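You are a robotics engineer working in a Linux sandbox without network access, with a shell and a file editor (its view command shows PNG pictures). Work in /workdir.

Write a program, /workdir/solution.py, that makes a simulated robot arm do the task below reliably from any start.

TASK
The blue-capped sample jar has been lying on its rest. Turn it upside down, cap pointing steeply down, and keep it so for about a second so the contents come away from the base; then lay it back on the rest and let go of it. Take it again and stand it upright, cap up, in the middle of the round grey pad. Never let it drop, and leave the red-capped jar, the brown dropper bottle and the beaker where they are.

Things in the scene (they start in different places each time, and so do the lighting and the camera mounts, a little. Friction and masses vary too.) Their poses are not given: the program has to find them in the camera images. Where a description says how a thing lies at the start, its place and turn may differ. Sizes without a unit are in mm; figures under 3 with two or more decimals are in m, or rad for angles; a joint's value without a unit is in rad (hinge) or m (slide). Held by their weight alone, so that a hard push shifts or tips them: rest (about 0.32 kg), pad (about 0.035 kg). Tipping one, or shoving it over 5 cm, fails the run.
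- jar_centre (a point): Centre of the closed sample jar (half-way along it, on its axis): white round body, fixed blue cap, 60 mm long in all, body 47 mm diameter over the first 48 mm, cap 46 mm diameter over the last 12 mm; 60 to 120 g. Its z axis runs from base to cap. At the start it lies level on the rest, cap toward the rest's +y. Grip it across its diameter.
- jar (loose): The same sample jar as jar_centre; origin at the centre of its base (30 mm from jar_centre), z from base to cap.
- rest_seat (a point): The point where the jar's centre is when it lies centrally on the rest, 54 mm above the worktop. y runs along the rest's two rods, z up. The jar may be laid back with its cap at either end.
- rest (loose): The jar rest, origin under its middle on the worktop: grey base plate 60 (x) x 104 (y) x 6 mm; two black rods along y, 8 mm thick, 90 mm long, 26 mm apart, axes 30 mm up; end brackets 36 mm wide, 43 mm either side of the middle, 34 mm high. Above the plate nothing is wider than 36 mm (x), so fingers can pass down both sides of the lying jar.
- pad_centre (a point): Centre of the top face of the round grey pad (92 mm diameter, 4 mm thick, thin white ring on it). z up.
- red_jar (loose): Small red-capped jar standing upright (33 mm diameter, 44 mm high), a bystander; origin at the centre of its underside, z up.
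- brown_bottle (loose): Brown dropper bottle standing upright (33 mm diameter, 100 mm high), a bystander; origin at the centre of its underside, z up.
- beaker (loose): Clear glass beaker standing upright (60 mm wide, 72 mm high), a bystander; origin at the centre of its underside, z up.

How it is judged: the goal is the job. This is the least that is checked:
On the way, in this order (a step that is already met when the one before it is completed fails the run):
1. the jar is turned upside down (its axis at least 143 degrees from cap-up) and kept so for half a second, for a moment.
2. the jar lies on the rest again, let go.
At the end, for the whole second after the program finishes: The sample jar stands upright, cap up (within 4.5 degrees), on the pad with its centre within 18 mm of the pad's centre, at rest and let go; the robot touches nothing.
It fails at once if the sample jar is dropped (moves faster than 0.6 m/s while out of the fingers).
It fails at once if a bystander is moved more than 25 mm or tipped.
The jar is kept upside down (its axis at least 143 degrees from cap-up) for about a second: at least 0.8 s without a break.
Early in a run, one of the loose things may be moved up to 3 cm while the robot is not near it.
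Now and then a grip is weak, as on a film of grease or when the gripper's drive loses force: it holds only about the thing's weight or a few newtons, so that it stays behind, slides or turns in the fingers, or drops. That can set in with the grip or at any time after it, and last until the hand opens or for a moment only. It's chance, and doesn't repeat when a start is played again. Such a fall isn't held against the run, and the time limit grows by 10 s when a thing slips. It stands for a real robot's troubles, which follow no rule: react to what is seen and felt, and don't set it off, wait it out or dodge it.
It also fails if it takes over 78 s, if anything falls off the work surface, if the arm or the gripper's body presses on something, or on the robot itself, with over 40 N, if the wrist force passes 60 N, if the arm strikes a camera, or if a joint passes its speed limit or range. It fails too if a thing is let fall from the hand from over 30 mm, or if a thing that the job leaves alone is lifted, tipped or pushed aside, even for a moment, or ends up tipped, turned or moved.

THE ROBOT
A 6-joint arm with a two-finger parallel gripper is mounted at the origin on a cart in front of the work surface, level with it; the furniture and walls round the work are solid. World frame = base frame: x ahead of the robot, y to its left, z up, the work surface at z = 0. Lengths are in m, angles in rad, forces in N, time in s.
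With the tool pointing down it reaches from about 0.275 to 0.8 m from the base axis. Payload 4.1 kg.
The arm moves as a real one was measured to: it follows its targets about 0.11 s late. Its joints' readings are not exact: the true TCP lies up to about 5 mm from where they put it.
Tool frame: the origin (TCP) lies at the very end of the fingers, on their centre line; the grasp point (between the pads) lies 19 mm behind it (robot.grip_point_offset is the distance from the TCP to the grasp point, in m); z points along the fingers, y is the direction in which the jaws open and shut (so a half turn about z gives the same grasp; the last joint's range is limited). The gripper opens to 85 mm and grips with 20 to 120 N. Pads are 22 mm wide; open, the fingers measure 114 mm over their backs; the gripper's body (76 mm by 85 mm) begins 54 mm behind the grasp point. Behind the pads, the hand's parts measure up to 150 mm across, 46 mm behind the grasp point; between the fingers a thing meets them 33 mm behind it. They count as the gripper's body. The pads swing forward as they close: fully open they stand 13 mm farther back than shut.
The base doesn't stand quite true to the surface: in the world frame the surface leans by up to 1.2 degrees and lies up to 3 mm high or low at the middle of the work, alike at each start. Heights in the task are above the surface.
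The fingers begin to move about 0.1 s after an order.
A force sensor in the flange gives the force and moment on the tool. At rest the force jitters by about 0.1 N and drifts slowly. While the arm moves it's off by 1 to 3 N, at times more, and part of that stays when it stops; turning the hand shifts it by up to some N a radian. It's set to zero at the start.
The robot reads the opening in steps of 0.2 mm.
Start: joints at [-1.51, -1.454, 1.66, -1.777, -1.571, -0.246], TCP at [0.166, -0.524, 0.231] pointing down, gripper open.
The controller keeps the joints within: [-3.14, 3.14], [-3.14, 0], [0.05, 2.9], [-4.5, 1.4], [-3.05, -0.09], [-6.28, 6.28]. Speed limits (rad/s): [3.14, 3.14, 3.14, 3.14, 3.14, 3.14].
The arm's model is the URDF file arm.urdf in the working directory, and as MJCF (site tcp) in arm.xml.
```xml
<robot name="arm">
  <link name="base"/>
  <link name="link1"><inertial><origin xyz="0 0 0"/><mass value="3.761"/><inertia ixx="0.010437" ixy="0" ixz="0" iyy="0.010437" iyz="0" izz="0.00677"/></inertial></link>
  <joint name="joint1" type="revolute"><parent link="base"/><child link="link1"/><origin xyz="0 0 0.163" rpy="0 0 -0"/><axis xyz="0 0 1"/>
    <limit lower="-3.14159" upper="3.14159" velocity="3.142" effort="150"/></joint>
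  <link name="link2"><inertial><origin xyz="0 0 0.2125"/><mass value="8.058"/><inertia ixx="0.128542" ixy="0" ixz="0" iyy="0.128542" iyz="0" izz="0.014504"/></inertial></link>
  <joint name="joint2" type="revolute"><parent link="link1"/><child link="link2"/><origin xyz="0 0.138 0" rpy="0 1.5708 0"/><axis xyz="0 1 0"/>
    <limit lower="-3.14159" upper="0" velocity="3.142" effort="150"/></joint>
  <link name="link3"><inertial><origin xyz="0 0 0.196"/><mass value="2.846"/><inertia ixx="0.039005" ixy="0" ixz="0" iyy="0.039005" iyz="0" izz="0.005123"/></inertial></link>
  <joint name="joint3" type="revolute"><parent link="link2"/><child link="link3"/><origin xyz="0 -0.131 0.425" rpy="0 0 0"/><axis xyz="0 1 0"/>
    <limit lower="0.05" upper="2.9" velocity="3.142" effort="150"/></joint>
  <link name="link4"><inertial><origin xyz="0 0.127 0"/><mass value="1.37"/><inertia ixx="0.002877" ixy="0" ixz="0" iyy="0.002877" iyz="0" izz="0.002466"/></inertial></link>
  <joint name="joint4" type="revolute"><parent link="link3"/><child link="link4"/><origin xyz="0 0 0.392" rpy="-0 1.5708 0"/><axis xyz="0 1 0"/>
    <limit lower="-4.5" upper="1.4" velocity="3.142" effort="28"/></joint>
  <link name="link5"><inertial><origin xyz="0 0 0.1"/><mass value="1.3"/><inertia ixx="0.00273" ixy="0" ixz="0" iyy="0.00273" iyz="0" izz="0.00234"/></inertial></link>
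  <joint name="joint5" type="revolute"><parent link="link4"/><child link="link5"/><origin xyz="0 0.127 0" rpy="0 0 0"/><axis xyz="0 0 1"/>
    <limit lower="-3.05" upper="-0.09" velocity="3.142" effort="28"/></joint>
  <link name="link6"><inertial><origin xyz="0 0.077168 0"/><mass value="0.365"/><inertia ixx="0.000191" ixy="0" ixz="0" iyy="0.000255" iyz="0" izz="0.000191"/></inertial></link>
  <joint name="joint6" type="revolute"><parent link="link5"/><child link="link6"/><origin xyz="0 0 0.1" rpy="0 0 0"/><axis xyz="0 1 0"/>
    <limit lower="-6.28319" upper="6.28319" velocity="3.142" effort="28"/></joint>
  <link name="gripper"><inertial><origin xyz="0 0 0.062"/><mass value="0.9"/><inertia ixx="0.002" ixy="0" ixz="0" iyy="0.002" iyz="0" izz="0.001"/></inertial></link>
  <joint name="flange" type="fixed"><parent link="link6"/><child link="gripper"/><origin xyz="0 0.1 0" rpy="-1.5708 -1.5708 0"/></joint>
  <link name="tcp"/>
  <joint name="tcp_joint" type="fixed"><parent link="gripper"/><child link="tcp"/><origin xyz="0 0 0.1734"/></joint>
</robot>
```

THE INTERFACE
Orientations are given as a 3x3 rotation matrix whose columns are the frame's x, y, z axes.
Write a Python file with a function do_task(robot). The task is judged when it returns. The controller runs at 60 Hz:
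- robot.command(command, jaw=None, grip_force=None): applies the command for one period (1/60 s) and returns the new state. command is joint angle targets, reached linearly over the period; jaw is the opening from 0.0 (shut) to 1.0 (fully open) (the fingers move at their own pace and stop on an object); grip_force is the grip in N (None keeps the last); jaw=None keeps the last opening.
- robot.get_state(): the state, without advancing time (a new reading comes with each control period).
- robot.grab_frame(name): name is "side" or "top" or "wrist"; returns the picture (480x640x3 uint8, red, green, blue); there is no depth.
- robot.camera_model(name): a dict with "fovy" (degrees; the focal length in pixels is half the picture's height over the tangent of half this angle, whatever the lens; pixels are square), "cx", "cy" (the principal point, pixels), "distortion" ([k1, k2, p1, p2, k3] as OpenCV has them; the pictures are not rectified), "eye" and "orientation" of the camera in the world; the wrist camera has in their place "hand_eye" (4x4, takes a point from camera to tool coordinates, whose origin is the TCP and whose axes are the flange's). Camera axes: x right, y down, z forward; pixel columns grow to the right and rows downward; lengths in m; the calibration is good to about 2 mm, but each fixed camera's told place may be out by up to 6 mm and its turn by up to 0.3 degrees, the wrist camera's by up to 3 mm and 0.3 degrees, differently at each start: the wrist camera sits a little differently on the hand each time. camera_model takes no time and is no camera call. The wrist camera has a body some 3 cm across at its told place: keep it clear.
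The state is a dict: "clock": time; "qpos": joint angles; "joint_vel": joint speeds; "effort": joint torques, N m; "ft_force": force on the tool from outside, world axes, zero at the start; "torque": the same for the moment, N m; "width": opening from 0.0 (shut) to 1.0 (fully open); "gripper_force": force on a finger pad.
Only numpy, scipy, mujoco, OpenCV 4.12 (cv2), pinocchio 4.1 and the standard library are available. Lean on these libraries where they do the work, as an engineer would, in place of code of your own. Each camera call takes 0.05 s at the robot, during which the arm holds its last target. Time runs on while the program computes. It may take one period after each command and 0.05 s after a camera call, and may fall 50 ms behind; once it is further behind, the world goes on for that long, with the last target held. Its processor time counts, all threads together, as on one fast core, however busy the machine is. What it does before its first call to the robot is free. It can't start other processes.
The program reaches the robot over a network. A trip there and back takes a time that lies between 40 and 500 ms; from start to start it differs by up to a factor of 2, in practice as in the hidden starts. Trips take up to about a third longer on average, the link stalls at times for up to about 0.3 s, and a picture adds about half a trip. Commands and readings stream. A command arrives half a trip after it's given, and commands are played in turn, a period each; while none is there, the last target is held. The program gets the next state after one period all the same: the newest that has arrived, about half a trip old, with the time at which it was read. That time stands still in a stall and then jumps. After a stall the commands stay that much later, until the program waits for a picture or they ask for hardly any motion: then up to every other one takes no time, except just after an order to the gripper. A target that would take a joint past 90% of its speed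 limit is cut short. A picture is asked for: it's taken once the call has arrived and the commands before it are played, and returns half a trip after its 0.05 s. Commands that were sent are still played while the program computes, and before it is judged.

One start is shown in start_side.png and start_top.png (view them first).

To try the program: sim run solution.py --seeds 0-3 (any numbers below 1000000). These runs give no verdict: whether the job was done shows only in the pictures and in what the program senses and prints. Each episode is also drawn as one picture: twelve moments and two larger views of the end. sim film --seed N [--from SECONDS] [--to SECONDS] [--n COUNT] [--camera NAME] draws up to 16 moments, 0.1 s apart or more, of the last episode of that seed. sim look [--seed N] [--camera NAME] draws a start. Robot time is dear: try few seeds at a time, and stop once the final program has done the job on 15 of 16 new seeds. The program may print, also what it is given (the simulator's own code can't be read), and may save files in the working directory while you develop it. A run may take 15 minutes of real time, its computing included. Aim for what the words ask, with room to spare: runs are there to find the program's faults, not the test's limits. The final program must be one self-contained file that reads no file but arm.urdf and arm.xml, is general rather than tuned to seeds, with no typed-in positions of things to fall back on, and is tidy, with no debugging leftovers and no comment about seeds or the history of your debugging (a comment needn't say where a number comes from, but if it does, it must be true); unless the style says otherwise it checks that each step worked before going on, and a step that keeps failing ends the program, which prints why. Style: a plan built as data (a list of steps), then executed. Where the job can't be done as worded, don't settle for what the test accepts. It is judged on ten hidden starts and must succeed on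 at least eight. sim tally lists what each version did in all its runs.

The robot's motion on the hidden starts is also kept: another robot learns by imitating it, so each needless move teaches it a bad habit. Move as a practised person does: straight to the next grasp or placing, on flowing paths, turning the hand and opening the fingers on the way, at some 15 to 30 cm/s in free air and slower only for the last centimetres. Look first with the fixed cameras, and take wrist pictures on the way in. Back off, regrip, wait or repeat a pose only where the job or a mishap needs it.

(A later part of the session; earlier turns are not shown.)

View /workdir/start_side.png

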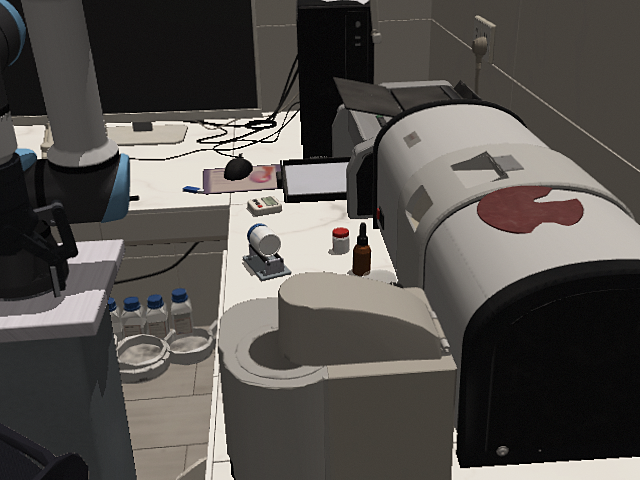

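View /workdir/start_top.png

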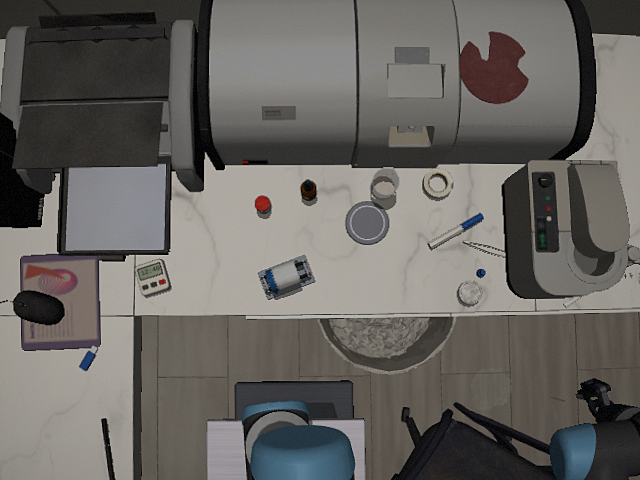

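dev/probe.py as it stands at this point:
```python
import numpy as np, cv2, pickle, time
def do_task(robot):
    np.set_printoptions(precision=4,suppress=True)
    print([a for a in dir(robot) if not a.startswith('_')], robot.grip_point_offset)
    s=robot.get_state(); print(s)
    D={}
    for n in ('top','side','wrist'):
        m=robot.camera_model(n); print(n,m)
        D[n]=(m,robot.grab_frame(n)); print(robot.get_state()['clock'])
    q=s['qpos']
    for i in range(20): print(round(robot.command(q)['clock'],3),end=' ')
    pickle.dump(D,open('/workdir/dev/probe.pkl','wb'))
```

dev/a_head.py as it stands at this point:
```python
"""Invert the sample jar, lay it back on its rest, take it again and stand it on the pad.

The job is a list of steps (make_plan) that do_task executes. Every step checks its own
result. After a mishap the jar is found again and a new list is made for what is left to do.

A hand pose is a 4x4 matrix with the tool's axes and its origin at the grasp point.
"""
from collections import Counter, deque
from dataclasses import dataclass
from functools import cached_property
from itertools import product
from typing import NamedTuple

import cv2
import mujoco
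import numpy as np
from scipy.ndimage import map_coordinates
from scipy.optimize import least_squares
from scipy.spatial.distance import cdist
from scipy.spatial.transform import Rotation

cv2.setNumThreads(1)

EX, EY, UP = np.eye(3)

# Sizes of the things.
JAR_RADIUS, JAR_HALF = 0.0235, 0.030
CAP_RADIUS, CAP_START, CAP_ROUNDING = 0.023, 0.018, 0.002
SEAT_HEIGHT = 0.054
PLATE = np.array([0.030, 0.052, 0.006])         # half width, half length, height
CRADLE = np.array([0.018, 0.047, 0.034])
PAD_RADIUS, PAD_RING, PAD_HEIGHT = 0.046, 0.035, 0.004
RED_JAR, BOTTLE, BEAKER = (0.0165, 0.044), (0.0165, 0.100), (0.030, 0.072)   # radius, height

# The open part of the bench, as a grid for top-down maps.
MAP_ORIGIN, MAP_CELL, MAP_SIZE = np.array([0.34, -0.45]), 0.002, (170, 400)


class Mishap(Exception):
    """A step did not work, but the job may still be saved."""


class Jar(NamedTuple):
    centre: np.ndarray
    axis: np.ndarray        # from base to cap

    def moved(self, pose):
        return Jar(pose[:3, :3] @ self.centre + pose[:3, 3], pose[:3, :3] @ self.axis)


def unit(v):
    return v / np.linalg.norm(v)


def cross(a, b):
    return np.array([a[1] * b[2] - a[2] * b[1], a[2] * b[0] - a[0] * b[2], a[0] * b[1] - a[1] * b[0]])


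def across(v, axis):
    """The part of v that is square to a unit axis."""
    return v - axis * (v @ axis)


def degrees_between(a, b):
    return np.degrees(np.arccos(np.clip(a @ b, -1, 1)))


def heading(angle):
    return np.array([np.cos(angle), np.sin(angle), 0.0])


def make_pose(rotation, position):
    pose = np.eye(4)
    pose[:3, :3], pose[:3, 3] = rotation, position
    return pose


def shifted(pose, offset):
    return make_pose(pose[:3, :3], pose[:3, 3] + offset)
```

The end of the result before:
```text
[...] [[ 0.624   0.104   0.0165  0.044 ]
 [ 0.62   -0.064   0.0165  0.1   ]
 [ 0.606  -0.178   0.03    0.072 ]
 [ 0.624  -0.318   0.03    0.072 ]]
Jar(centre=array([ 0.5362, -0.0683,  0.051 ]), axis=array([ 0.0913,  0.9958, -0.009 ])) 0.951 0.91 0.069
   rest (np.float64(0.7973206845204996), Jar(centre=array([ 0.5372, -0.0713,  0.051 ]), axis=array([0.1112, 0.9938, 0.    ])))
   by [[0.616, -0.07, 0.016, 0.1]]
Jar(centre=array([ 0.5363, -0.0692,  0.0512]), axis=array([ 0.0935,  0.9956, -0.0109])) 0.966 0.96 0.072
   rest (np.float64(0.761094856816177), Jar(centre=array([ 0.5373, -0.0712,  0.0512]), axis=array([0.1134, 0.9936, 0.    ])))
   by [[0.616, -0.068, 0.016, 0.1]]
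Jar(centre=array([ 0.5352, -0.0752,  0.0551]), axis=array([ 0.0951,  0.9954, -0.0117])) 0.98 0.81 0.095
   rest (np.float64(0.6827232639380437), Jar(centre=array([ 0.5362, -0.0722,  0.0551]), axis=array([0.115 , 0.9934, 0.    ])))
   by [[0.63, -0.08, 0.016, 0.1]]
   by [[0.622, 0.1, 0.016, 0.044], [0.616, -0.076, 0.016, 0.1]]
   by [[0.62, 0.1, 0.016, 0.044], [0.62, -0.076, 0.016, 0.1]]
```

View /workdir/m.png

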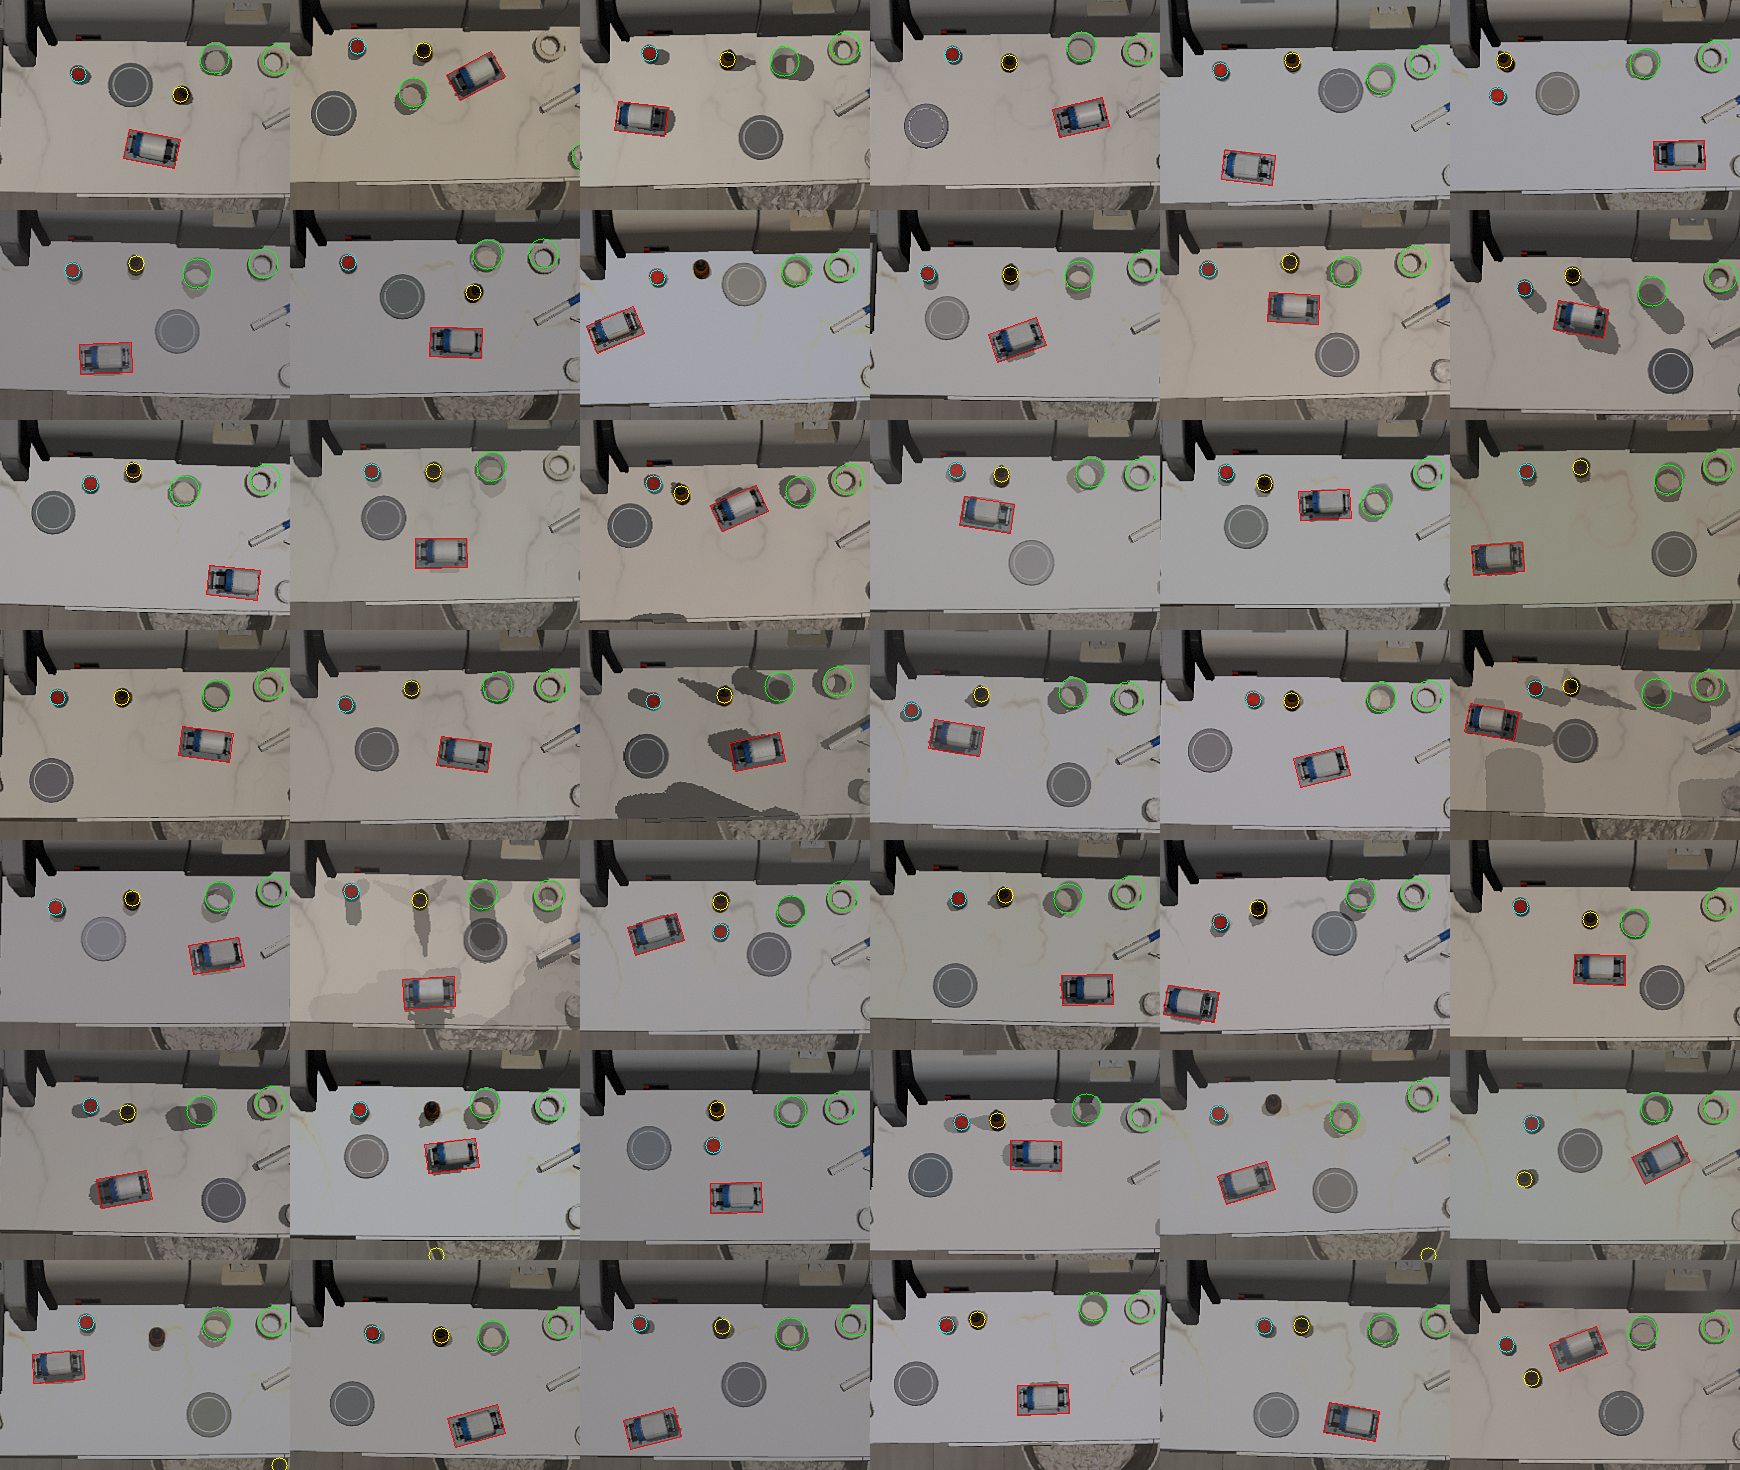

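```bash
cd /workdir; cat > dev/c_move.py <<'E'
# ---------------------------------------------------------------------------- the arm's model

PERIOD = 1 / 60
FREE_SPEED, NEAR_SPEED, TOUCH_SPEED = 0.25, 0.08, 0.010
TURN_SPEED, JOINT_SPEED = 1.2, 1.6
BLEND = np.hanning(27) / np.hanning(27).sum()       # rounds the corners of a path

FULL_OPENING, OPENING, GRIP_FORCE = 0.085, 0.070, 30.0
WANTED_ROOM, LEAST_ROOM = 0.028, 0.0

# The fixed equipment round the open part of the bench, as low and high box corners.
FURNITURE = np.array([
    [[0.66, -0.60, 0], [1.1, 0.15, 0.21]],          # analyser
    [[0.685, -0.60, 0], [1.1, 0.15, 0.28]],         # its rounded top
    [[0.61, 0.16, 0], [1.1, 0.60, 0.25]],           # printer
    [[0.48, 0.23, 0], [0.7, 0.48, 0.055]],          # its paper tray
    [[0.52, 0.48, 0], [1.0, 0.75, 0.50]],           # computer
    [[0.38, -0.70, 0], [0.67, -0.44, 0.20]],        # centrifuge
    [[0.44, -0.70, 0], [0.67, -0.50, 0.25]],        # its lid
    [[-0.09, -0.09, 0], [0.09, 0.09, 0.10]],        # the arm's foot
])


class Leg(NamedTuple):
    pose: np.ndarray
    speed: float = FREE_SPEED


class Route(NamedTuple):
    times: np.ndarray
    joints: np.ndarray
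    room: float


def box_distance(points, centre, half):
    out = abs(points - centre) - half
    return np.linalg.norm(np.maximum(out, 0), axis=-1) + np.minimum(out.max(axis=-1), 0)


def cylinder_distance(points, centre, axis, radius, half):
    along = (points - centre) @ axis
    out = np.linalg.norm(points - centre - along[..., None] * axis, axis=-1)
    return box_distance(np.stack([out, along], axis=-1), 0, np.array([radius, half]))


def hand_balls(camera):
    """Rows of x, y, z, radius that cover the opened hand and its camera."""
    finger = OPENING / 2
    fingers = [(x, side * (finger + 0.007), z, 0.007) for side in (-1, 1)
               for x in (-0.005, 0.005) for z in np.linspace(-0.022, 0.009, 5)]
    knuckles = [(x, side * (finger + out - 0.011), z, 0.011) for side in (-1, 1) for x in (-0.008, 0.008)
                for out, z in ((0.024, -0.033), (0.0325, -0.046), (0.030, -0.062), (0.024, -0.078))]
    body = [(x, y, z, 0.015) for x in (-0.025, 0, 0.025) for y in (-0.029, 0, 0.029)
            for z in np.linspace(-0.14, -0.067, 5) if x or y]
    return np.array(fingers + knuckles + body + [(*camera, 0.025), (*(camera * [0.7, 0.7, 1.1]), 0.02)])


class Arm:
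    """Kinematics, and a cover of balls for keeping clear of things."""

    # Body, direction, span and radius of the tube of each link.
    TUBES = (("link2", UP, (0.15, 0.425), 0.06), ("link3", UP, (0, 0.392), 0.05),
             ("link4", EY, (-0.03, 0.127), 0.045), ("link5", UP, (-0.03, 0.1), 0.045),
             ("link6", EY, (-0.03, 0.08), 0.045))

    def __init__(self, grip_offset, hand_eye):
        self.model = mujoco.MjModel.from_xml_path("arm.xml")
        self.model.site("tcp").pos[2] -= grip_offset
        self.data = mujoco.MjData(self.model)
        self.camera = shifted(np.asarray(hand_eye), UP * grip_offset)
        self.hand = hand_balls(self.camera[:3, 3])
        balls = [(self.model.body(name).id, *(direction * s), radius)
                 for name, direction, span, radius in self.TUBES
                 for s in np.linspace(*span, 2 + int((span[1] - span[0]) / 0.04))]
        self.bodies, self.links = np.array(balls)[:, 0].astype(int), np.array(balls)[:, 1:]
        self.in_reach_of_hand = self.bodies <= self.model.body("link4").id

    def pose(self, joints):
        self.data.qpos[:] = joints
        mujoco.mj_kinematics(self.model, self.data)
        return make_pose(self.data.site_xmat[0].reshape(3, 3), self.data.site_xpos[0])

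    def solve(self, pose, joints):
        """Joint angles for a hand pose, starting from nearby ones; None if out of reach."""
        jacobian, turn, error = np.zeros((6, 6)), np.zeros(4), np.zeros(6)
        for _ in range(25):
            now = self.pose(joints)
            error[:3] = pose[:3, 3] - now[:3, 3]
            mujoco.mju_mat2Quat(turn, (pose[:3, :3] @ now[:3, :3].T).ravel())
            mujoco.mju_quat2Vel(error[3:], turn, 1.0)
            if abs(error).max() < 5e-5:
                low, high = self.model.jnt_range.T
                return joints if np.all((joints > low + 0.12) & (joints < high - 0.12)) else None
            mujoco.mj_comPos(self.model, self.data)
            mujoco.mj_jacSite(self.model, self.data, jacobian[:3], jacobian[3:], 0)
            step = np.linalg.solve(jacobian.T @ jacobian + 1e-6 * np.eye(6), jacobian.T @ error)
            joints = joints + step * min(1.0, 0.5 / abs(step).max())
        return None

    def balls(self, joints):
        """The hand's pose, and the centres of the hand's and the links' balls."""
        pose = self.pose(joints)
        frames = self.data.xmat[self.bodies].reshape(-1, 3, 3)
        links = self.data.xpos[self.bodies] + np.einsum("nij,nj->ni", frames, self.links[:, :3])
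        return pose, self.hand[:, :3] @ pose[:3, :3].T + pose[:3, 3], links

    def trace(self, joints, legs):
        """Times and joint angles along straight legs; None if the arm cannot follow them."""
        times, path, start = [0.0], [joints], self.pose(joints)
        for goal, speed in legs:
            shift = goal[:3, 3] - start[:3, 3]
            turn = Rotation.from_matrix(goal[:3, :3] @ start[:3, :3].T).as_rotvec()
            length, angle = np.linalg.norm(shift), np.linalg.norm(turn)
            count = 1 + int(max(length / 0.02, angle / 0.12))
            shares = np.arange(1, count + 1) / count
            for share, rotation in zip(shares, Rotation.from_rotvec(np.outer(shares, turn)).as_matrix()):
                joints = self.solve(make_pose(rotation @ start[:3, :3], start[:3, 3] + share * shift), joints)
                if joints is None or abs(joints - path[-1]).max() > 0.6:
                    return None
                times.append(times[-1] + max(length / count / speed, angle / count / TURN_SPEED,
                                             abs(joints - path[-1]).max() / JOINT_SPEED, 1e-4))
                path.append(joints)
            start = goal
        return np.array(times), np.array(path)


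# ---------------------------------------------------------------------------- driving the robot

class Driver:
    """Streams targets to the robot and watches what comes back."""

    def __init__(self, robot, arm):
        self.robot, self.arm = robot, arm
        self.state = robot.get_state()
        self.joints = np.array(self.state["qpos"])
        self.forces = deque(maxlen=30)

    @property
    def pose(self):
        return self.arm.pose(self.joints)

    @property
    def gap(self):
        return self.state["width"] * FULL_OPENING

    def send(self, joints, gap=None):
        self.joints = joints
        self.state = self.robot.command(joints, None if gap is None else gap / FULL_OPENING, GRIP_FORCE)
        self.forces.append(self.state["ft_force"])

    def wait(self, seconds):
        for _ in range(round(seconds / PERIOD)):
            self.send(self.joints)

    def look(self, name="wrist"):
        model = self.robot.camera_model(name)
        if name != "wrist":
            return View(self.robot.grab_frame(name), model, make_pose(model["orientation"], model["eye"]))
        self.wait(0.07)
        return View(self.robot.grab_frame(name), model, self.pose @ self.arm.camera)

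    def await_fingers(self, done, seconds=2.5):
        for _ in range(round(seconds / PERIOD)):
            self.send(self.joints)
            if done():
                return True
        return False

    def new_force(self):
        """The force's change over the last moments, which leaves out the sensor's slow errors."""
        forces = np.array(self.forces)
        return forces[-2:].mean(axis=0) - np.median(forces[:12], axis=0)

    def follow(self, route, gap=None, holding=False, touch_below=-np.inf):
        """Play a route. Returns True if it ended early by touching down below a given hand height."""
        ticks = np.arange(0, route.times[-1] + PERIOD, PERIOD)
        path = np.column_stack([np.interp(ticks, route.times, joint) for joint in route.joints.T])
        margin = len(BLEND) // 2
        path = convolve1d(np.pad(path, ((margin, margin), (0, 0)), "edge"), BLEND, axis=0, mode="nearest")
        self.forces.clear()
        for i, joints in enumerate(path):
            self.send(joints, gap if i == 0 else None)
            force = self.new_force()
            if force[2] > 4.0 and self.arm.pose(self.state["qpos"])[2, 3] < touch_below:
                self.ease_to(self.state["qpos"], 0.1)
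                return True
            if np.linalg.norm(force) > 18.0:
                self.ease_to(path[max(i - 40, 0)], 0.6)
                raise Mishap("the hand ran into something")
            if holding and self.gap < 0.02:
                for index in i + np.cumsum(np.linspace(1, 0, 16)):
                    self.send(np.array([np.interp(index, np.arange(len(path)), joint) for joint in path.T]))
                raise Mishap("the jar slipped out of the fingers")
        return False

    def ease_to(self, joints, seconds):
        start = self.joints
        for share in np.linspace(0, np.pi, round(seconds / PERIOD) + 1)[1:]:
            self.send(start + (joints - start) * (1 - np.cos(share)) / 2)


E
cat > dev/d_job.py <<'E'
# ---------------------------------------------------------------------------- the job

# Slants of the fingers to try for each use of a grasp, the favourite first: degrees from square
# to the jar's axis, positive with the fingertips toward the cap.
SLANTS = {"invert": (28, 18, 38, 8, 48), "lay": (20, 0, -20, 45, -45), "stand": (-40, -48, -32, -56)}
STEEPEST_HAND = 63
STANDOFF, HOVER = 0.06, 0.03


def hold_at(slant):
    """The jar in the hand's frame: cap on the camera's side, its near end clear of the palm."""
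    axis = EX * np.cos(np.radians(slant)) + UP * np.sin(np.radians(slant))
    return Jar(0.004 * UP + 0.013 * axis[2] * axis, axis)


def hand_for(jar, jaws, hold):
    """The hand pose that puts a held jar at a pose, with the jaws closing along a direction."""
    jaws = unit(across(jaws, jar.axis))
    rotation = (np.column_stack([jar.axis, jaws, cross(jar.axis, jaws)])
                @ np.array([hold.axis, EY, cross(hold.axis, EY)]))
    return make_pose(rotation, jar.centre - rotation @ hold.centre)


def hands_for(jar, hold):
    """The poses from above in which the hand can have a jar that is set down."""
    if abs(jar.axis[2]) > 0.8:
        ways = map(heading, np.radians(np.arange(0, 360, 20)))
    else:
        ways = (cross(jar.axis, UP), cross(UP, jar.axis))
    poses = [hand_for(jar, jaws, hold) for jaws in ways]
    return [pose for pose in poses if degrees_between(pose[:3, 2], -UP) < STEEPEST_HAND]


def backed_off(pose, distance):
    return shifted(pose, -distance * pose[:3, 2])


def turned(pose, axis, degrees):
    return make_pose(Rotation.from_rotvec(axis * np.radians(degrees)).as_matrix() @ pose[:3, :3], pose[:3, 3])


def turn_between(a, b):
    return np.arccos(np.clip((np.sum(a[:3, :3] * b[:3, :3]) - 1) / 2, -1, 1))


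class Choice(NamedTuple):
    cost: float
    pose: np.ndarray
    joints: np.ndarray


class Job:
    """What is known about the scene, and the steps that a plan is made of."""

    def __init__(self, robot):
        self.arm = Arm(robot.grip_point_offset, robot.camera_model("wrist")["hand_eye"])
        self.driver = Driver(robot, self.arm)
        self.seat = self.pad = self.bystanders = self.clutter = None
        self.jar = None         # where the jar is while it is free and its place is known
        self.hold = None        # where the jar is in the hand while it is held
        self.last_place = None  # where the jar was last set down or seen free
        self.grasp = None       # the hand pose and hold that the next grip goes for
        self.exit = []          # the leg by which the hand must leave where it is
        self.inverted = self.rested = self.finished = False

    # ------------------------------------------------------------------ room to move

    @property
    def floor(self):
        return self.seat.centre[2] - SEAT_HEIGHT

    def room(self, path, hold=None):
        """The clearance at each row of joint angles. Gaps to what the hand works on count fourfold."""
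        poses, hand, links = map(np.array, zip(*map(self.arm.balls, path)))
        points = np.concatenate([hand, links], axis=1)
        radii = np.concatenate([self.arm.hand[:, 3], self.arm.links[:, 3]])
        frame = np.column_stack([cross(self.seat.axis, UP), self.seat.axis, UP])
        at_rest = (points - self.seat.centre + UP * SEAT_HEIGHT) @ frame
        near = [points[..., 2] - self.floor, box_distance(at_rest, 0, PLATE), box_distance(at_rest, 0, CRADLE)]
        if hold is None and self.jar is not None:
            near.append(cylinder_distance(points, *self.jar, JAR_RADIUS, JAR_HALF))
        gaps = [4 * (np.min(near, axis=0) - radii).min(axis=1)]

        own = self.arm.in_reach_of_hand
        reach = self.arm.hand[:, 3:] + self.arm.links[own, 3]
        gaps.append([(cdist(h, l[own]) - reach).min() for h, l in zip(hand, links)])

        if hold is not None:
            ends = np.array([hold.centre + s * hold.axis for s in (-0.014, 0.014)])
            points = np.concatenate([points, ends @ poses[:, :3, :3].transpose(0, 2, 1) + poses[:, None, :3, 3]], axis=1)
            radii = np.append(radii, [0.027, 0.027])
        far = [box_distance(points, (low + high) / 2, (high - low) / 2) for low, high in FURNITURE]
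        far += [cylinder_distance(points, np.array([x, y, self.floor]), UP, radius, height)
                for x, y, radius, height in self.bystanders]
        return np.min(gaps + [(np.min(far, axis=0) - radii).min(axis=1)], axis=0)

    def best_pose(self, poses, joints, hold=None):
        """Of some hand poses, the one with room round it that takes the least turning; or None."""
        start, best = self.arm.pose(joints), None
        for pose in sorted(poses, key=lambda pose: turn_between(start, pose)):
            effort = turn_between(start, pose)
            if best is not None and effort >= best.cost:
                break
            there = self.arm.solve(pose, joints)
            away = None if there is None else self.arm.solve(backed_off(pose, 0.04), there)
            if away is not None:
                room = self.room([there, away], hold).min()
                cost = effort + 70 * max(WANTED_ROOM - room, 0)
                if room > LEAST_ROOM and (best is None or cost < best.cost):
                    best = Choice(cost, pose, there)
        return best

    def choose_grasp(self, use):
        """The (hand pose, hold) that suits a use of the jar best; None if there is none."""
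        options = []
        for rank, slant in enumerate(SLANTS[use]):
            hold = hold_at(slant)
            pick = self.best_pose(hands_for(self.jar, hold), self.driver.joints)
            targets = [self.upright_on_pad()] if use == "stand" else self.ways_on_rest()
            place = pick and self.best_pose([p for t in targets for p in hands_for(t, hold)], pick.joints, hold)
            if place:
                options.append((pick.cost + place.cost + 0.3 * rank, pick.pose, hold))
        return min(options, key=lambda option: option[0])[1:] if options else None

    def route(self, *choices):
        """The first list of legs that leaves room enough, or else the roomiest."""
        best = None
        for legs in choices:
            traced = self.arm.trace(self.driver.joints, self.exit + legs)
            if traced is None:
                continue
            room = self.room(traced[1], self.hold)
            if room.min() >= min(WANTED_ROOM, room[0], room[-1]) - 0.003 and room[-1] > LEAST_ROOM:
                best = Route(*traced, room.min())
                break
            if best is None or room.min() > best.room + 0.002:
                best = Route(*traced, room.min())
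        else:
            if best is None or best.room < LEAST_ROOM:
                raise Mishap("there is no clear way for the arm")
        self.exit = []
        return best

    def route_to(self, goal, *ending):
        """A route to a pose and on along some legs: straight if it can be, else over the top."""
        start = self.exit[-1].pose if self.exit else self.driver.pose
        ways = [[]]
        for height, inward in ((0.13, 0), (0.17, 0), (0.17, 0.05), (0.22, 0), (0.22, 0.07)):
            ways.append([Leg(shifted(pose, UP * (height - pose[2, 3]) - EX * inward))
                         for pose in (start, goal) if pose[2, 3] < height])
        return self.route(*(way + [Leg(goal), *ending] for way in ways))

    # ------------------------------------------------------------------ what is where

    def ways_on_rest(self):
        return [self.seat, Jar(self.seat.centre, -self.seat.axis)]

    def upright_on_pad(self):
        return Jar(self.pad + UP * JAR_HALF, UP)

    def lies_on_rest(self, jar):
        offset = jar.centre - self.seat.centre
        return (abs(jar.axis @ self.seat.axis) > np.cos(np.radians(9)) and abs(offset @ self.seat.axis) < 0.013
                and np.linalg.norm(across(offset, self.seat.axis)) < 0.010)

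    def stands_on_pad(self, jar):
        offset = jar.centre - self.upright_on_pad().centre
        return degrees_between(jar.axis, UP) < 12 and np.linalg.norm(offset[:2]) < 0.013 and abs(offset[2]) < 0.012

    def see_rest(self, view):
        """Bring the rest's place up to date, from the jar as well if that lies on it."""
        jar, near, axis, reach = self.jar, self.seat.centre, self.seat.axis, 0.021
        loaded = (jar is not None and abs(jar.centre[2] - near[2]) < 0.013 and abs(jar.axis[2]) < 0.1
                  and np.linalg.norm(jar.centre - near) < 0.06)
        if loaded:
            near, axis, reach = jar.centre, unit(across(jar.axis, UP)), 0.018
        yaw = np.arctan2(axis[1], axis[0])
        support, seat = find_rest(view, near, [yaw] if loaded else yaw + np.linspace(-0.2, 0.2, 5), reach)
        if support > 0.5:
            self.seat = seat
        elif loaded and not self.lies_on_rest(jar):
            self.seat = Jar(near, axis)

    def see_bystanders(self, view):
        """Follow any bystander that has been moved a little."""
        for row in find_bystanders(view, self.free_bench()):
            distance = np.linalg.norm(self.bystanders - row, axis=1) + (self.bystanders[:, 3] != row[3])
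            if distance.min(initial=1) < 0.04:
                self.bystanders[distance.argmin()] = row

    def free_bench(self):
        free = 1 - (within(self.pad, 0.05) | within(self.seat.centre, 0.055))
        free[:, :round(0.05 / MAP_CELL)] = 0
        return free

    def see_free_jar(self, view, expected):
        self.jar = track_jar(view, expected, 0.05) or search_jar(view, self.floor, self.clutter)
        if self.jar is not None:
            self.last_place = self.jar
        return self.jar is not None

    def see_held_jar(self, view):
        """Measure how the jar sits in the fingers, and return its pose in the world."""
        hand = self.driver.pose
        jar = track_jar(view, self.hold.moved(hand), 0.03) or best_jar(view, [
            (aimed(view, hold_at(slant).moved(hand), pixel), blob)
            for slant in range(-180, 180, 15) for pixel, blob in view.blue_blobs[:2]], 0.5)
        hold = jar and jar.moved(np.linalg.inv(hand))
        if hold and np.linalg.norm(hold.centre) < 0.05 and abs(hold.centre[1]) < 0.01:
            self.hold = Jar(hold.centre, unit(across(hold.axis, EY)))
        elif self.driver.gap < 0.02:
            raise Mishap("the jar slipped out of the fingers")
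        return self.hold.moved(hand)

    # ------------------------------------------------------------------ steps

    def survey(self):
        """Find everything with the top camera."""
        view = self.driver.look("top")
        seat, jar, self.clutter = find_loaded_rest(view)
        self.pad = find_pad(view, PAD_HEIGHT)
        if self.pad is None:
            raise Mishap("the top camera shows no pad")
        self.seat, self.jar, self.last_place = seat, jar, jar
        self.bystanders = find_bystanders(view, self.free_bench())

    def approach(self, use):
        """Bring the open hand up to the jar, and measure the jar with the wrist camera."""
        for _ in range(3):
            self.grasp = self.choose_grasp(use)
            if self.grasp is None:
                raise Mishap("there is no room to take hold of the jar")
            planned, hold = self.grasp
            # A jar that the hand has not just left may be a few centimetres off.
            standoff = backed_off(planned, STANDOFF if self.exit else STANDOFF + 0.02)
            self.driver.follow(self.route_to(standoff), gap=OPENING)
            view = self.driver.look()
            if not self.see_free_jar(view, self.jar):
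                raise Mishap("the jar is not where it was expected")
            self.see_rest(view)
            if use == "invert":
                self.see_bystanders(view)
            if self.lies_on_rest(self.jar):
                self.jar = Jar(self.jar.centre, unit(across(self.jar.axis, UP)))
            self.grasp = self.choose_grasp(use) if use == "invert" else (hand_for(self.jar, planned[:3, 1], hold), hold)
            if (self.grasp and turn_between(planned, self.grasp[0]) < 0.5
                    and np.linalg.norm(planned[:3, 3] - self.grasp[0][:3, 3]) < 0.05):
                return
        raise Mishap("the jar keeps moving")

    def confirm_rested(self):
        if not self.lies_on_rest(self.jar):
            raise Mishap("the jar did not come to lie on the rest")
        self.rested = True

    def grip(self):
        """Move in round the jar and close the fingers on it."""
        pose, hold = self.grasp
        self.driver.follow(self.route([Leg(backed_off(pose, 0.04), 0.15), Leg(pose, NEAR_SPEED)]))
        self.driver.send(self.driver.joints, gap=0.0)
        driver = self.driver
        driver.await_fingers(lambda: driver.gap < 0.04 or (driver.gap < 0.05 and driver.state["gripper_force"] > 10), 1.5)
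        if not 0.04 < driver.gap < 0.053:
            self.release()
            self.jar = None
            raise Mishap("the fingers did not close on the jar")
        self.jar, self.hold = None, hold
        self.exit = [Leg(shifted(pose, UP * HOVER), 0.12)]

    def invert(self):
        """Lift the jar over the rest, turn its cap down and keep it so."""
        for _ in range(2):
            level = unit(across(self.driver.pose[:3, 1], UP))
            ways = []
            for tilt, yaw, height, inward in ((10, 0, 0.06, 0), (10, 0, 0.10, 0), (10, 25, 0.08, 0.02), (18, 0, 0.10, 0.04),
                                              (10, 45, 0.12, 0.04), (18, -25, 0.12, 0.04), (10, 0, 0.18, 0.06), (20, 45, 0.18, 0.06)):
                axis = cross(UP, level) * np.sin(np.radians(tilt)) - UP * np.cos(np.radians(tilt))
                pose = hand_for(Jar(self.seat.centre + UP * height - EX * inward, axis), level, self.hold)
                ways.append(turned(pose, UP, yaw))
            roomy = [pose for pose in ways if self.has_room(pose)] or ways
            self.driver.follow(self.route_to(roomy[0]), holding=True)
            self.driver.wait(0.4)
            if degrees_between(self.see_held_jar(self.driver.look()).axis, UP) > 152:
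                self.inverted = True
                return
        raise Mishap("the jar turns in the fingers")

    def has_room(self, pose):
        joints = self.arm.solve(pose, self.driver.joints)
        return joints is not None and self.room([joints], self.hold)[0] > WANTED_ROOM

    def place_for(self, targets):
        """The best hand pose for setting the held jar down at one of some poses."""
        place = self.best_pose([p for t in targets for p in hands_for(t, self.hold)], self.driver.joints, self.hold)
        if place is None:
            raise Mishap("the jar cannot be set down the way it is held")
        return place.pose

    def set_down(self, targets, doubt):
        """Lower the jar until it touches, see that it is in place, and let go of it."""
        for _ in range(3):
            pose = self.place_for(targets)
            aim, planned = self.hold.moved(pose), self.hold
            route = self.route_to(shifted(pose, UP * HOVER), Leg(shifted(pose, UP * (doubt + 0.002)), NEAR_SPEED),
                                  Leg(shifted(pose, -UP * (doubt + 0.005)), TOUCH_SPEED))
            touched = self.driver.follow(route, holding=True, touch_below=pose[2, 3] + HOVER - 0.005)
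            jar = self.see_held_jar(self.driver.look())
            offset = jar.centre - aim.centre
            pushed_up = (jar.centre - planned.moved(self.driver.pose).centre)[2] > 0.003
            if ((touched or pushed_up) and abs(offset[2]) < doubt + 0.006 and np.linalg.norm(offset[:2]) < 0.008
                    and degrees_between(jar.axis, aim.axis) < 9):
                self.release()
                self.jar = self.last_place = Jar(jar.centre, aim.axis)
                return
            self.exit = [Leg(shifted(self.driver.pose, UP * 0.015), NEAR_SPEED)]
        raise Mishap("the jar does not settle where it is put")

    def release(self):
        self.driver.send(self.driver.joints, gap=OPENING)
        if not self.driver.await_fingers(lambda: self.driver.gap > OPENING - 0.012):
            raise Mishap("the fingers do not open")
        self.hold = None
        self.exit = [Leg(backed_off(self.driver.pose, 0.03), 0.15)]

    def lay(self):
        self.set_down(self.ways_on_rest(), doubt=0.003)

    def sight_pad(self):
        """Carry the jar over the pad, and measure both before the jar comes to hide the pad."""
        jaws = unit(across(self.place_for([self.upright_on_pad()])[:3, 1], UP))
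        ahead = cross(UP, jaws)
        upright_hand = make_pose(np.column_stack([ahead, jaws, -UP]), self.pad + UP * 0.125 - ahead * 0.015)
        ways = [shifted(turned(upright_hand, jaws, -10), UP * extra) for extra in (0, 0.03, 0.06)]
        self.driver.follow(self.route_to(next((p for p in ways if self.has_room(p)), ways[-1])), holding=True)
        view = self.driver.look()
        self.see_held_jar(view)
        pad = find_pad(view, self.floor + PAD_HEIGHT, within(self.pad, 0.055))
        if pad is None:
            raise Mishap("the pad is not where it was")
        self.pad = refine_pad(view, pad)

    def stand(self):
        self.set_down([self.upright_on_pad()], doubt=0.006)

    def inspect(self):
        """Draw the hand away and see that the jar stands on the pad."""
        if self.exit:
            self.driver.follow(self.route_to(shifted(backed_off(self.driver.pose, STANDOFF), UP * 0.02)))
        if not (self.see_free_jar(self.driver.look(), self.jar) and self.stands_on_pad(self.jar)):
            raise Mishap("the jar does not stand in the middle of the pad")
        self.finished = True

    def put_down(self):
        """Set the jar down any way it will go, so that it can be taken afresh."""
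        self.see_held_jar(self.driver.look())
        if abs(self.hold.axis[2]) < np.sin(np.radians(STEEPEST_HAND - 3)):
            self.lay()
        else:
            self.set_down([Jar(self.pad + UP * JAR_HALF, sign * UP) for sign in (1, -1)], doubt=0.008)

    def find_jar(self):
        """Look for a lost jar from where the hand is, then from above the bench."""
        self.driver.send(self.driver.joints, gap=OPENING)
        self.driver.await_fingers(lambda: self.driver.gap > OPENING - 0.012)
        last = self.driver.pose[1, 3]
        for side in (None, last, last - 0.2, last + 0.2):
            if side is not None:
                lookout = make_pose(np.column_stack([EY, EX, -UP]), [0.36, np.clip(side, -0.3, 0.25) - 0.04, 0.28])
                self.driver.follow(self.route_to(turned(lookout, EY, -20)))
            for camera in ("wrist", "top")[:2 if side == last else 1]:
                view = self.driver.look(camera)
                if self.see_free_jar(view, self.last_place):
                    if camera == "wrist":
                        self.see_rest(view)
                    return
        raise Mishap("the jar is nowhere to be seen")

    def take_stock(self):
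        """After a mishap, note whether the jar is still in the hand."""
        if self.hold is not None and self.driver.gap < 0.02:
            self.hold = self.jar = None


# ---------------------------------------------------------------------------- the plan

TRIES = 4


class Step(NamedTuple):
    action: Callable
    arguments: tuple = ()


def make_plan(job):
    """The steps that come next, as far as they can be known."""
    if job.seat is None:
        return [Step(job.survey)]
    if job.hold is not None:
        return [Step(job.put_down)]
    if job.jar is None:
        return [Step(job.find_jar)]
    if job.rested and job.stands_on_pad(job.jar):
        return [Step(job.inspect)]

    plan = []
    must_lay = job.inverted and not job.rested
    if not job.lies_on_rest(job.jar) and (must_lay or not job.choose_grasp("stand" if job.rested else "invert")):
        plan += [Step(job.approach, ("lay",)), Step(job.grip), Step(job.lay)]
    if not job.inverted:
        plan += [Step(job.approach, ("invert",)), Step(job.grip), Step(job.invert), Step(job.lay)]
    plan += [Step(job.approach, ("stand",))]
    if not job.rested:
        plan += [Step(job.confirm_rested)]
    return plan + [Step(job.grip), Step(job.sight_pad), Step(job.stand), Step(job.inspect)]


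def do_task(robot):
    job, failures = Job(robot), Counter()
    while not job.finished:
        for action, arguments in make_plan(job):
            try:
                action(*arguments)
            except Mishap as mishap:
                failures[action.__name__] += 1
                print(f"{action.__name__}: {mishap}")
                if failures[action.__name__] >= TRIES:
                    print(f"Giving up: {action.__name__} failed {TRIES} times.")
                    return
                job.take_stock()
                break
    print("The jar has been inverted and rested, and stands on the pad.")
E
sed -i 's/^from dataclasses import dataclass\n//; /^from dataclasses/d; s/^from typing import NamedTuple/from typing import Callable, NamedTuple/; s/import map_coordinates/import convolve1d, map_coordinates/' dev/a_head.py
cat > dev/build.sh <<'E'
cd /workdir; cat dev/a_head.py dev/b_see.py dev/c_move.py dev/d_job.py > solution.py; cat solution.py dev/wrap.py > dev/traced.py
E
cat > dev/wrap.py <<'E'


import pickle, time, os
np.set_printoptions(precision=4,suppress=True,linewidth=200)
_do=do_task
def do_task(robot):
    L={'ticks':[],'views':[],'ev':[]}
    def wrap(cls,name,after=None):
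        f=getattr(cls,name)
        def g(self,*a,**k):
            r=f(self,*a,**k)
            if after: after(self,r,a)
            return r
        g.__name__=name; setattr(cls,name,g)
    clk=lambda:round(robot.get_state()['clock'],2)
    def P(*a): s=' '.join(map(str,(clk(),)+a)); L['ev'].append(s); print(s) if VERB else None
    VERB=os.path.exists('/workdir/dev/verbose')
    mm=lambda v:(np.asarray(v)*1000).round(1)
    J=lambda j:j and f'{mm(j.centre)} {j.axis.round(3)}'
    wrap(Driver,'send',lambda s,r,a:L['ticks'].append(np.r_[s.state['clock'],s.joints,s.state['qpos'],s.state['ft_force'],s.gap,s.state['gripper_force']]))
    wrap(Driver,'look',lambda s,r,a:L['views'].append((clk(),r.image,robot.camera_model(a[0] if a else 'wrist'),make_pose(r.rotation,r.eye),s.pose)))
    wrap(Driver,'follow',lambda s,r,a:P('  followed room',mm(a[0].room),'touch',r))
    wrap(Job,'see_held_jar',lambda s,r,a:P('  hold',mm(s.hold.centre),round(np.degrees(np.arctan2(s.hold.axis[2],s.hold.axis[0])),1),'world',J(r),'gap',mm(s.driver.gap),'F',round(s.driver.state['gripper_force'],1)))
    for n in 'survey approach grip invert lay sight_pad stand inspect put_down find_jar'.split():
        wrap(Job,n,lambda s,r,a,n=n:P(n,a,'jar',J(s.jar),'seat',J(s.seat),'pad',mm(s.pad)))
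    wrap(Job,'take_stock',lambda s,r,a:P('MISHAP'))
    try: _do(robot)
    finally:
        L['ticks']=np.array(L['ticks']); fn=f'/workdir/dev/logs/{time.time_ns()}.pkl'; pickle.dump(L,open(fn,'wb')); print(fn, L['ev'][-1])
E
mkdir -p dev/logs; sh dev/build.sh
cat > dev/dry.py <<'E'
import pickle,time,sys
src=open('solution.py').read(); exec(src)
np.set_printoptions(precision=3,suppress=True,linewidth=200)
D=pickle.load(open('dev/probe.pkl','rb'))
class R:
    grip_point_offset=.0187
    def __init__(s,sd): s.sd=sd; s.q=np.array([-1.51,-1.454,1.66,-1.777,-1.571,-.246]); s.w=1; s.Q=[]
    def camera_model(s,n): return D[n][0]
    def get_state(s): return dict(qpos=s.q,width=s.w,ft_force=np.zeros(3),gripper_force=30,clock=0)
    def command(s,q,j,f):
        s.q=q;s.Q.append(q)
        if j is not None: s.w=max(j,.553)
        return s.get_state()
    def grab_frame(s,n): return cv2.imread(f'dev/tops/{s.sd}.png')[...,::-1].copy()
Job.see_free_jar=lambda s,v,e:True
Job.see_rest=Job.see_bystanders=lambda s,v:None
Job.see_held_jar=lambda s,v:s.hold.moved(s.driver.pose)
f0=Driver.follow; rooms=[]
def fol(s,r,**k):
    rooms.append(round(r.room*1000))
    if 'touch_below' in k:
        r=Route(r.times[:-1],r.joints[:-1],0)
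    f0(s,r,**k); return 'touch_below' in k
Driver.follow=fol
fp=find_pad
find_pad=lambda v,h,a=None: fp(v,h) if a is None else JOB.pad
refine_pad=lambda v,p:p
cg=Job.choose_grasp; sl=[]
def cgg(s,u):
    global JOB; JOB=s; r=cg(s,u); sl.append(r and round(np.degrees(np.arcsin(r[1].axis[2])))); return r
Job.choose_grasp=cgg
for sd in range(42):
    r=R(sd);rooms.clear();sl.clear();t=time.process_time()
    import io,contextlib; o=io.StringIO()
    with contextlib.redirect_stdout(o): do_task(r)
    Q=np.array(r.Q);print(sd,len(JOB.bystanders),'T',round(len(Q)/60,1),'cpu',round(time.process_time()-t,2),'vmax',abs(np.diff(Q,axis=0)).max().round(3)*60,'travel',abs(np.diff(Q,axis=0)).sum().round(1),sl,rooms,o.getvalue()[:200] if ':' in o.getvalue() else '')
E
python dev/dry.py
```

```text
0 4 T 20.8 cpu 2.35 vmax 1.2 travel 20.4 [28, 28, -40, -40, -40, -40] [46, 24, 24, 22, 22, 42, 42, 42, 42, 42, 42, 42, 42, 42, 42] sight_pad: there is no clear way for the arm
sight_pad: there is no clear way for the arm
sight_pad: there is no clear way for the arm
sight_pad: there is no clear way for the arm
Giving up: sight_pad
Traceback (most recent call last):
  File "/workdir/dev/dry.py", line 36, in <module>
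    Q=np.array(r.Q);print(sd,len(JOB.bystanders),'T',round(len(Q)/60,1),'cpu',round(time.process_time()-t,2),'vmax',abs(np.diff(Q,axis=0)).max().round(3)*60,'travel',abs(np.diff(Q,axis=0)).sum().round(1),sl,rooms,o.getvalue()[:200] if ':' in o.getvalue() else '')
                                                                                                                    ~~~~~~~~~~~~~~~~~~~~~~~~~~^^
ValueError: zero-size array to reduction operation maximum which has no identity
```

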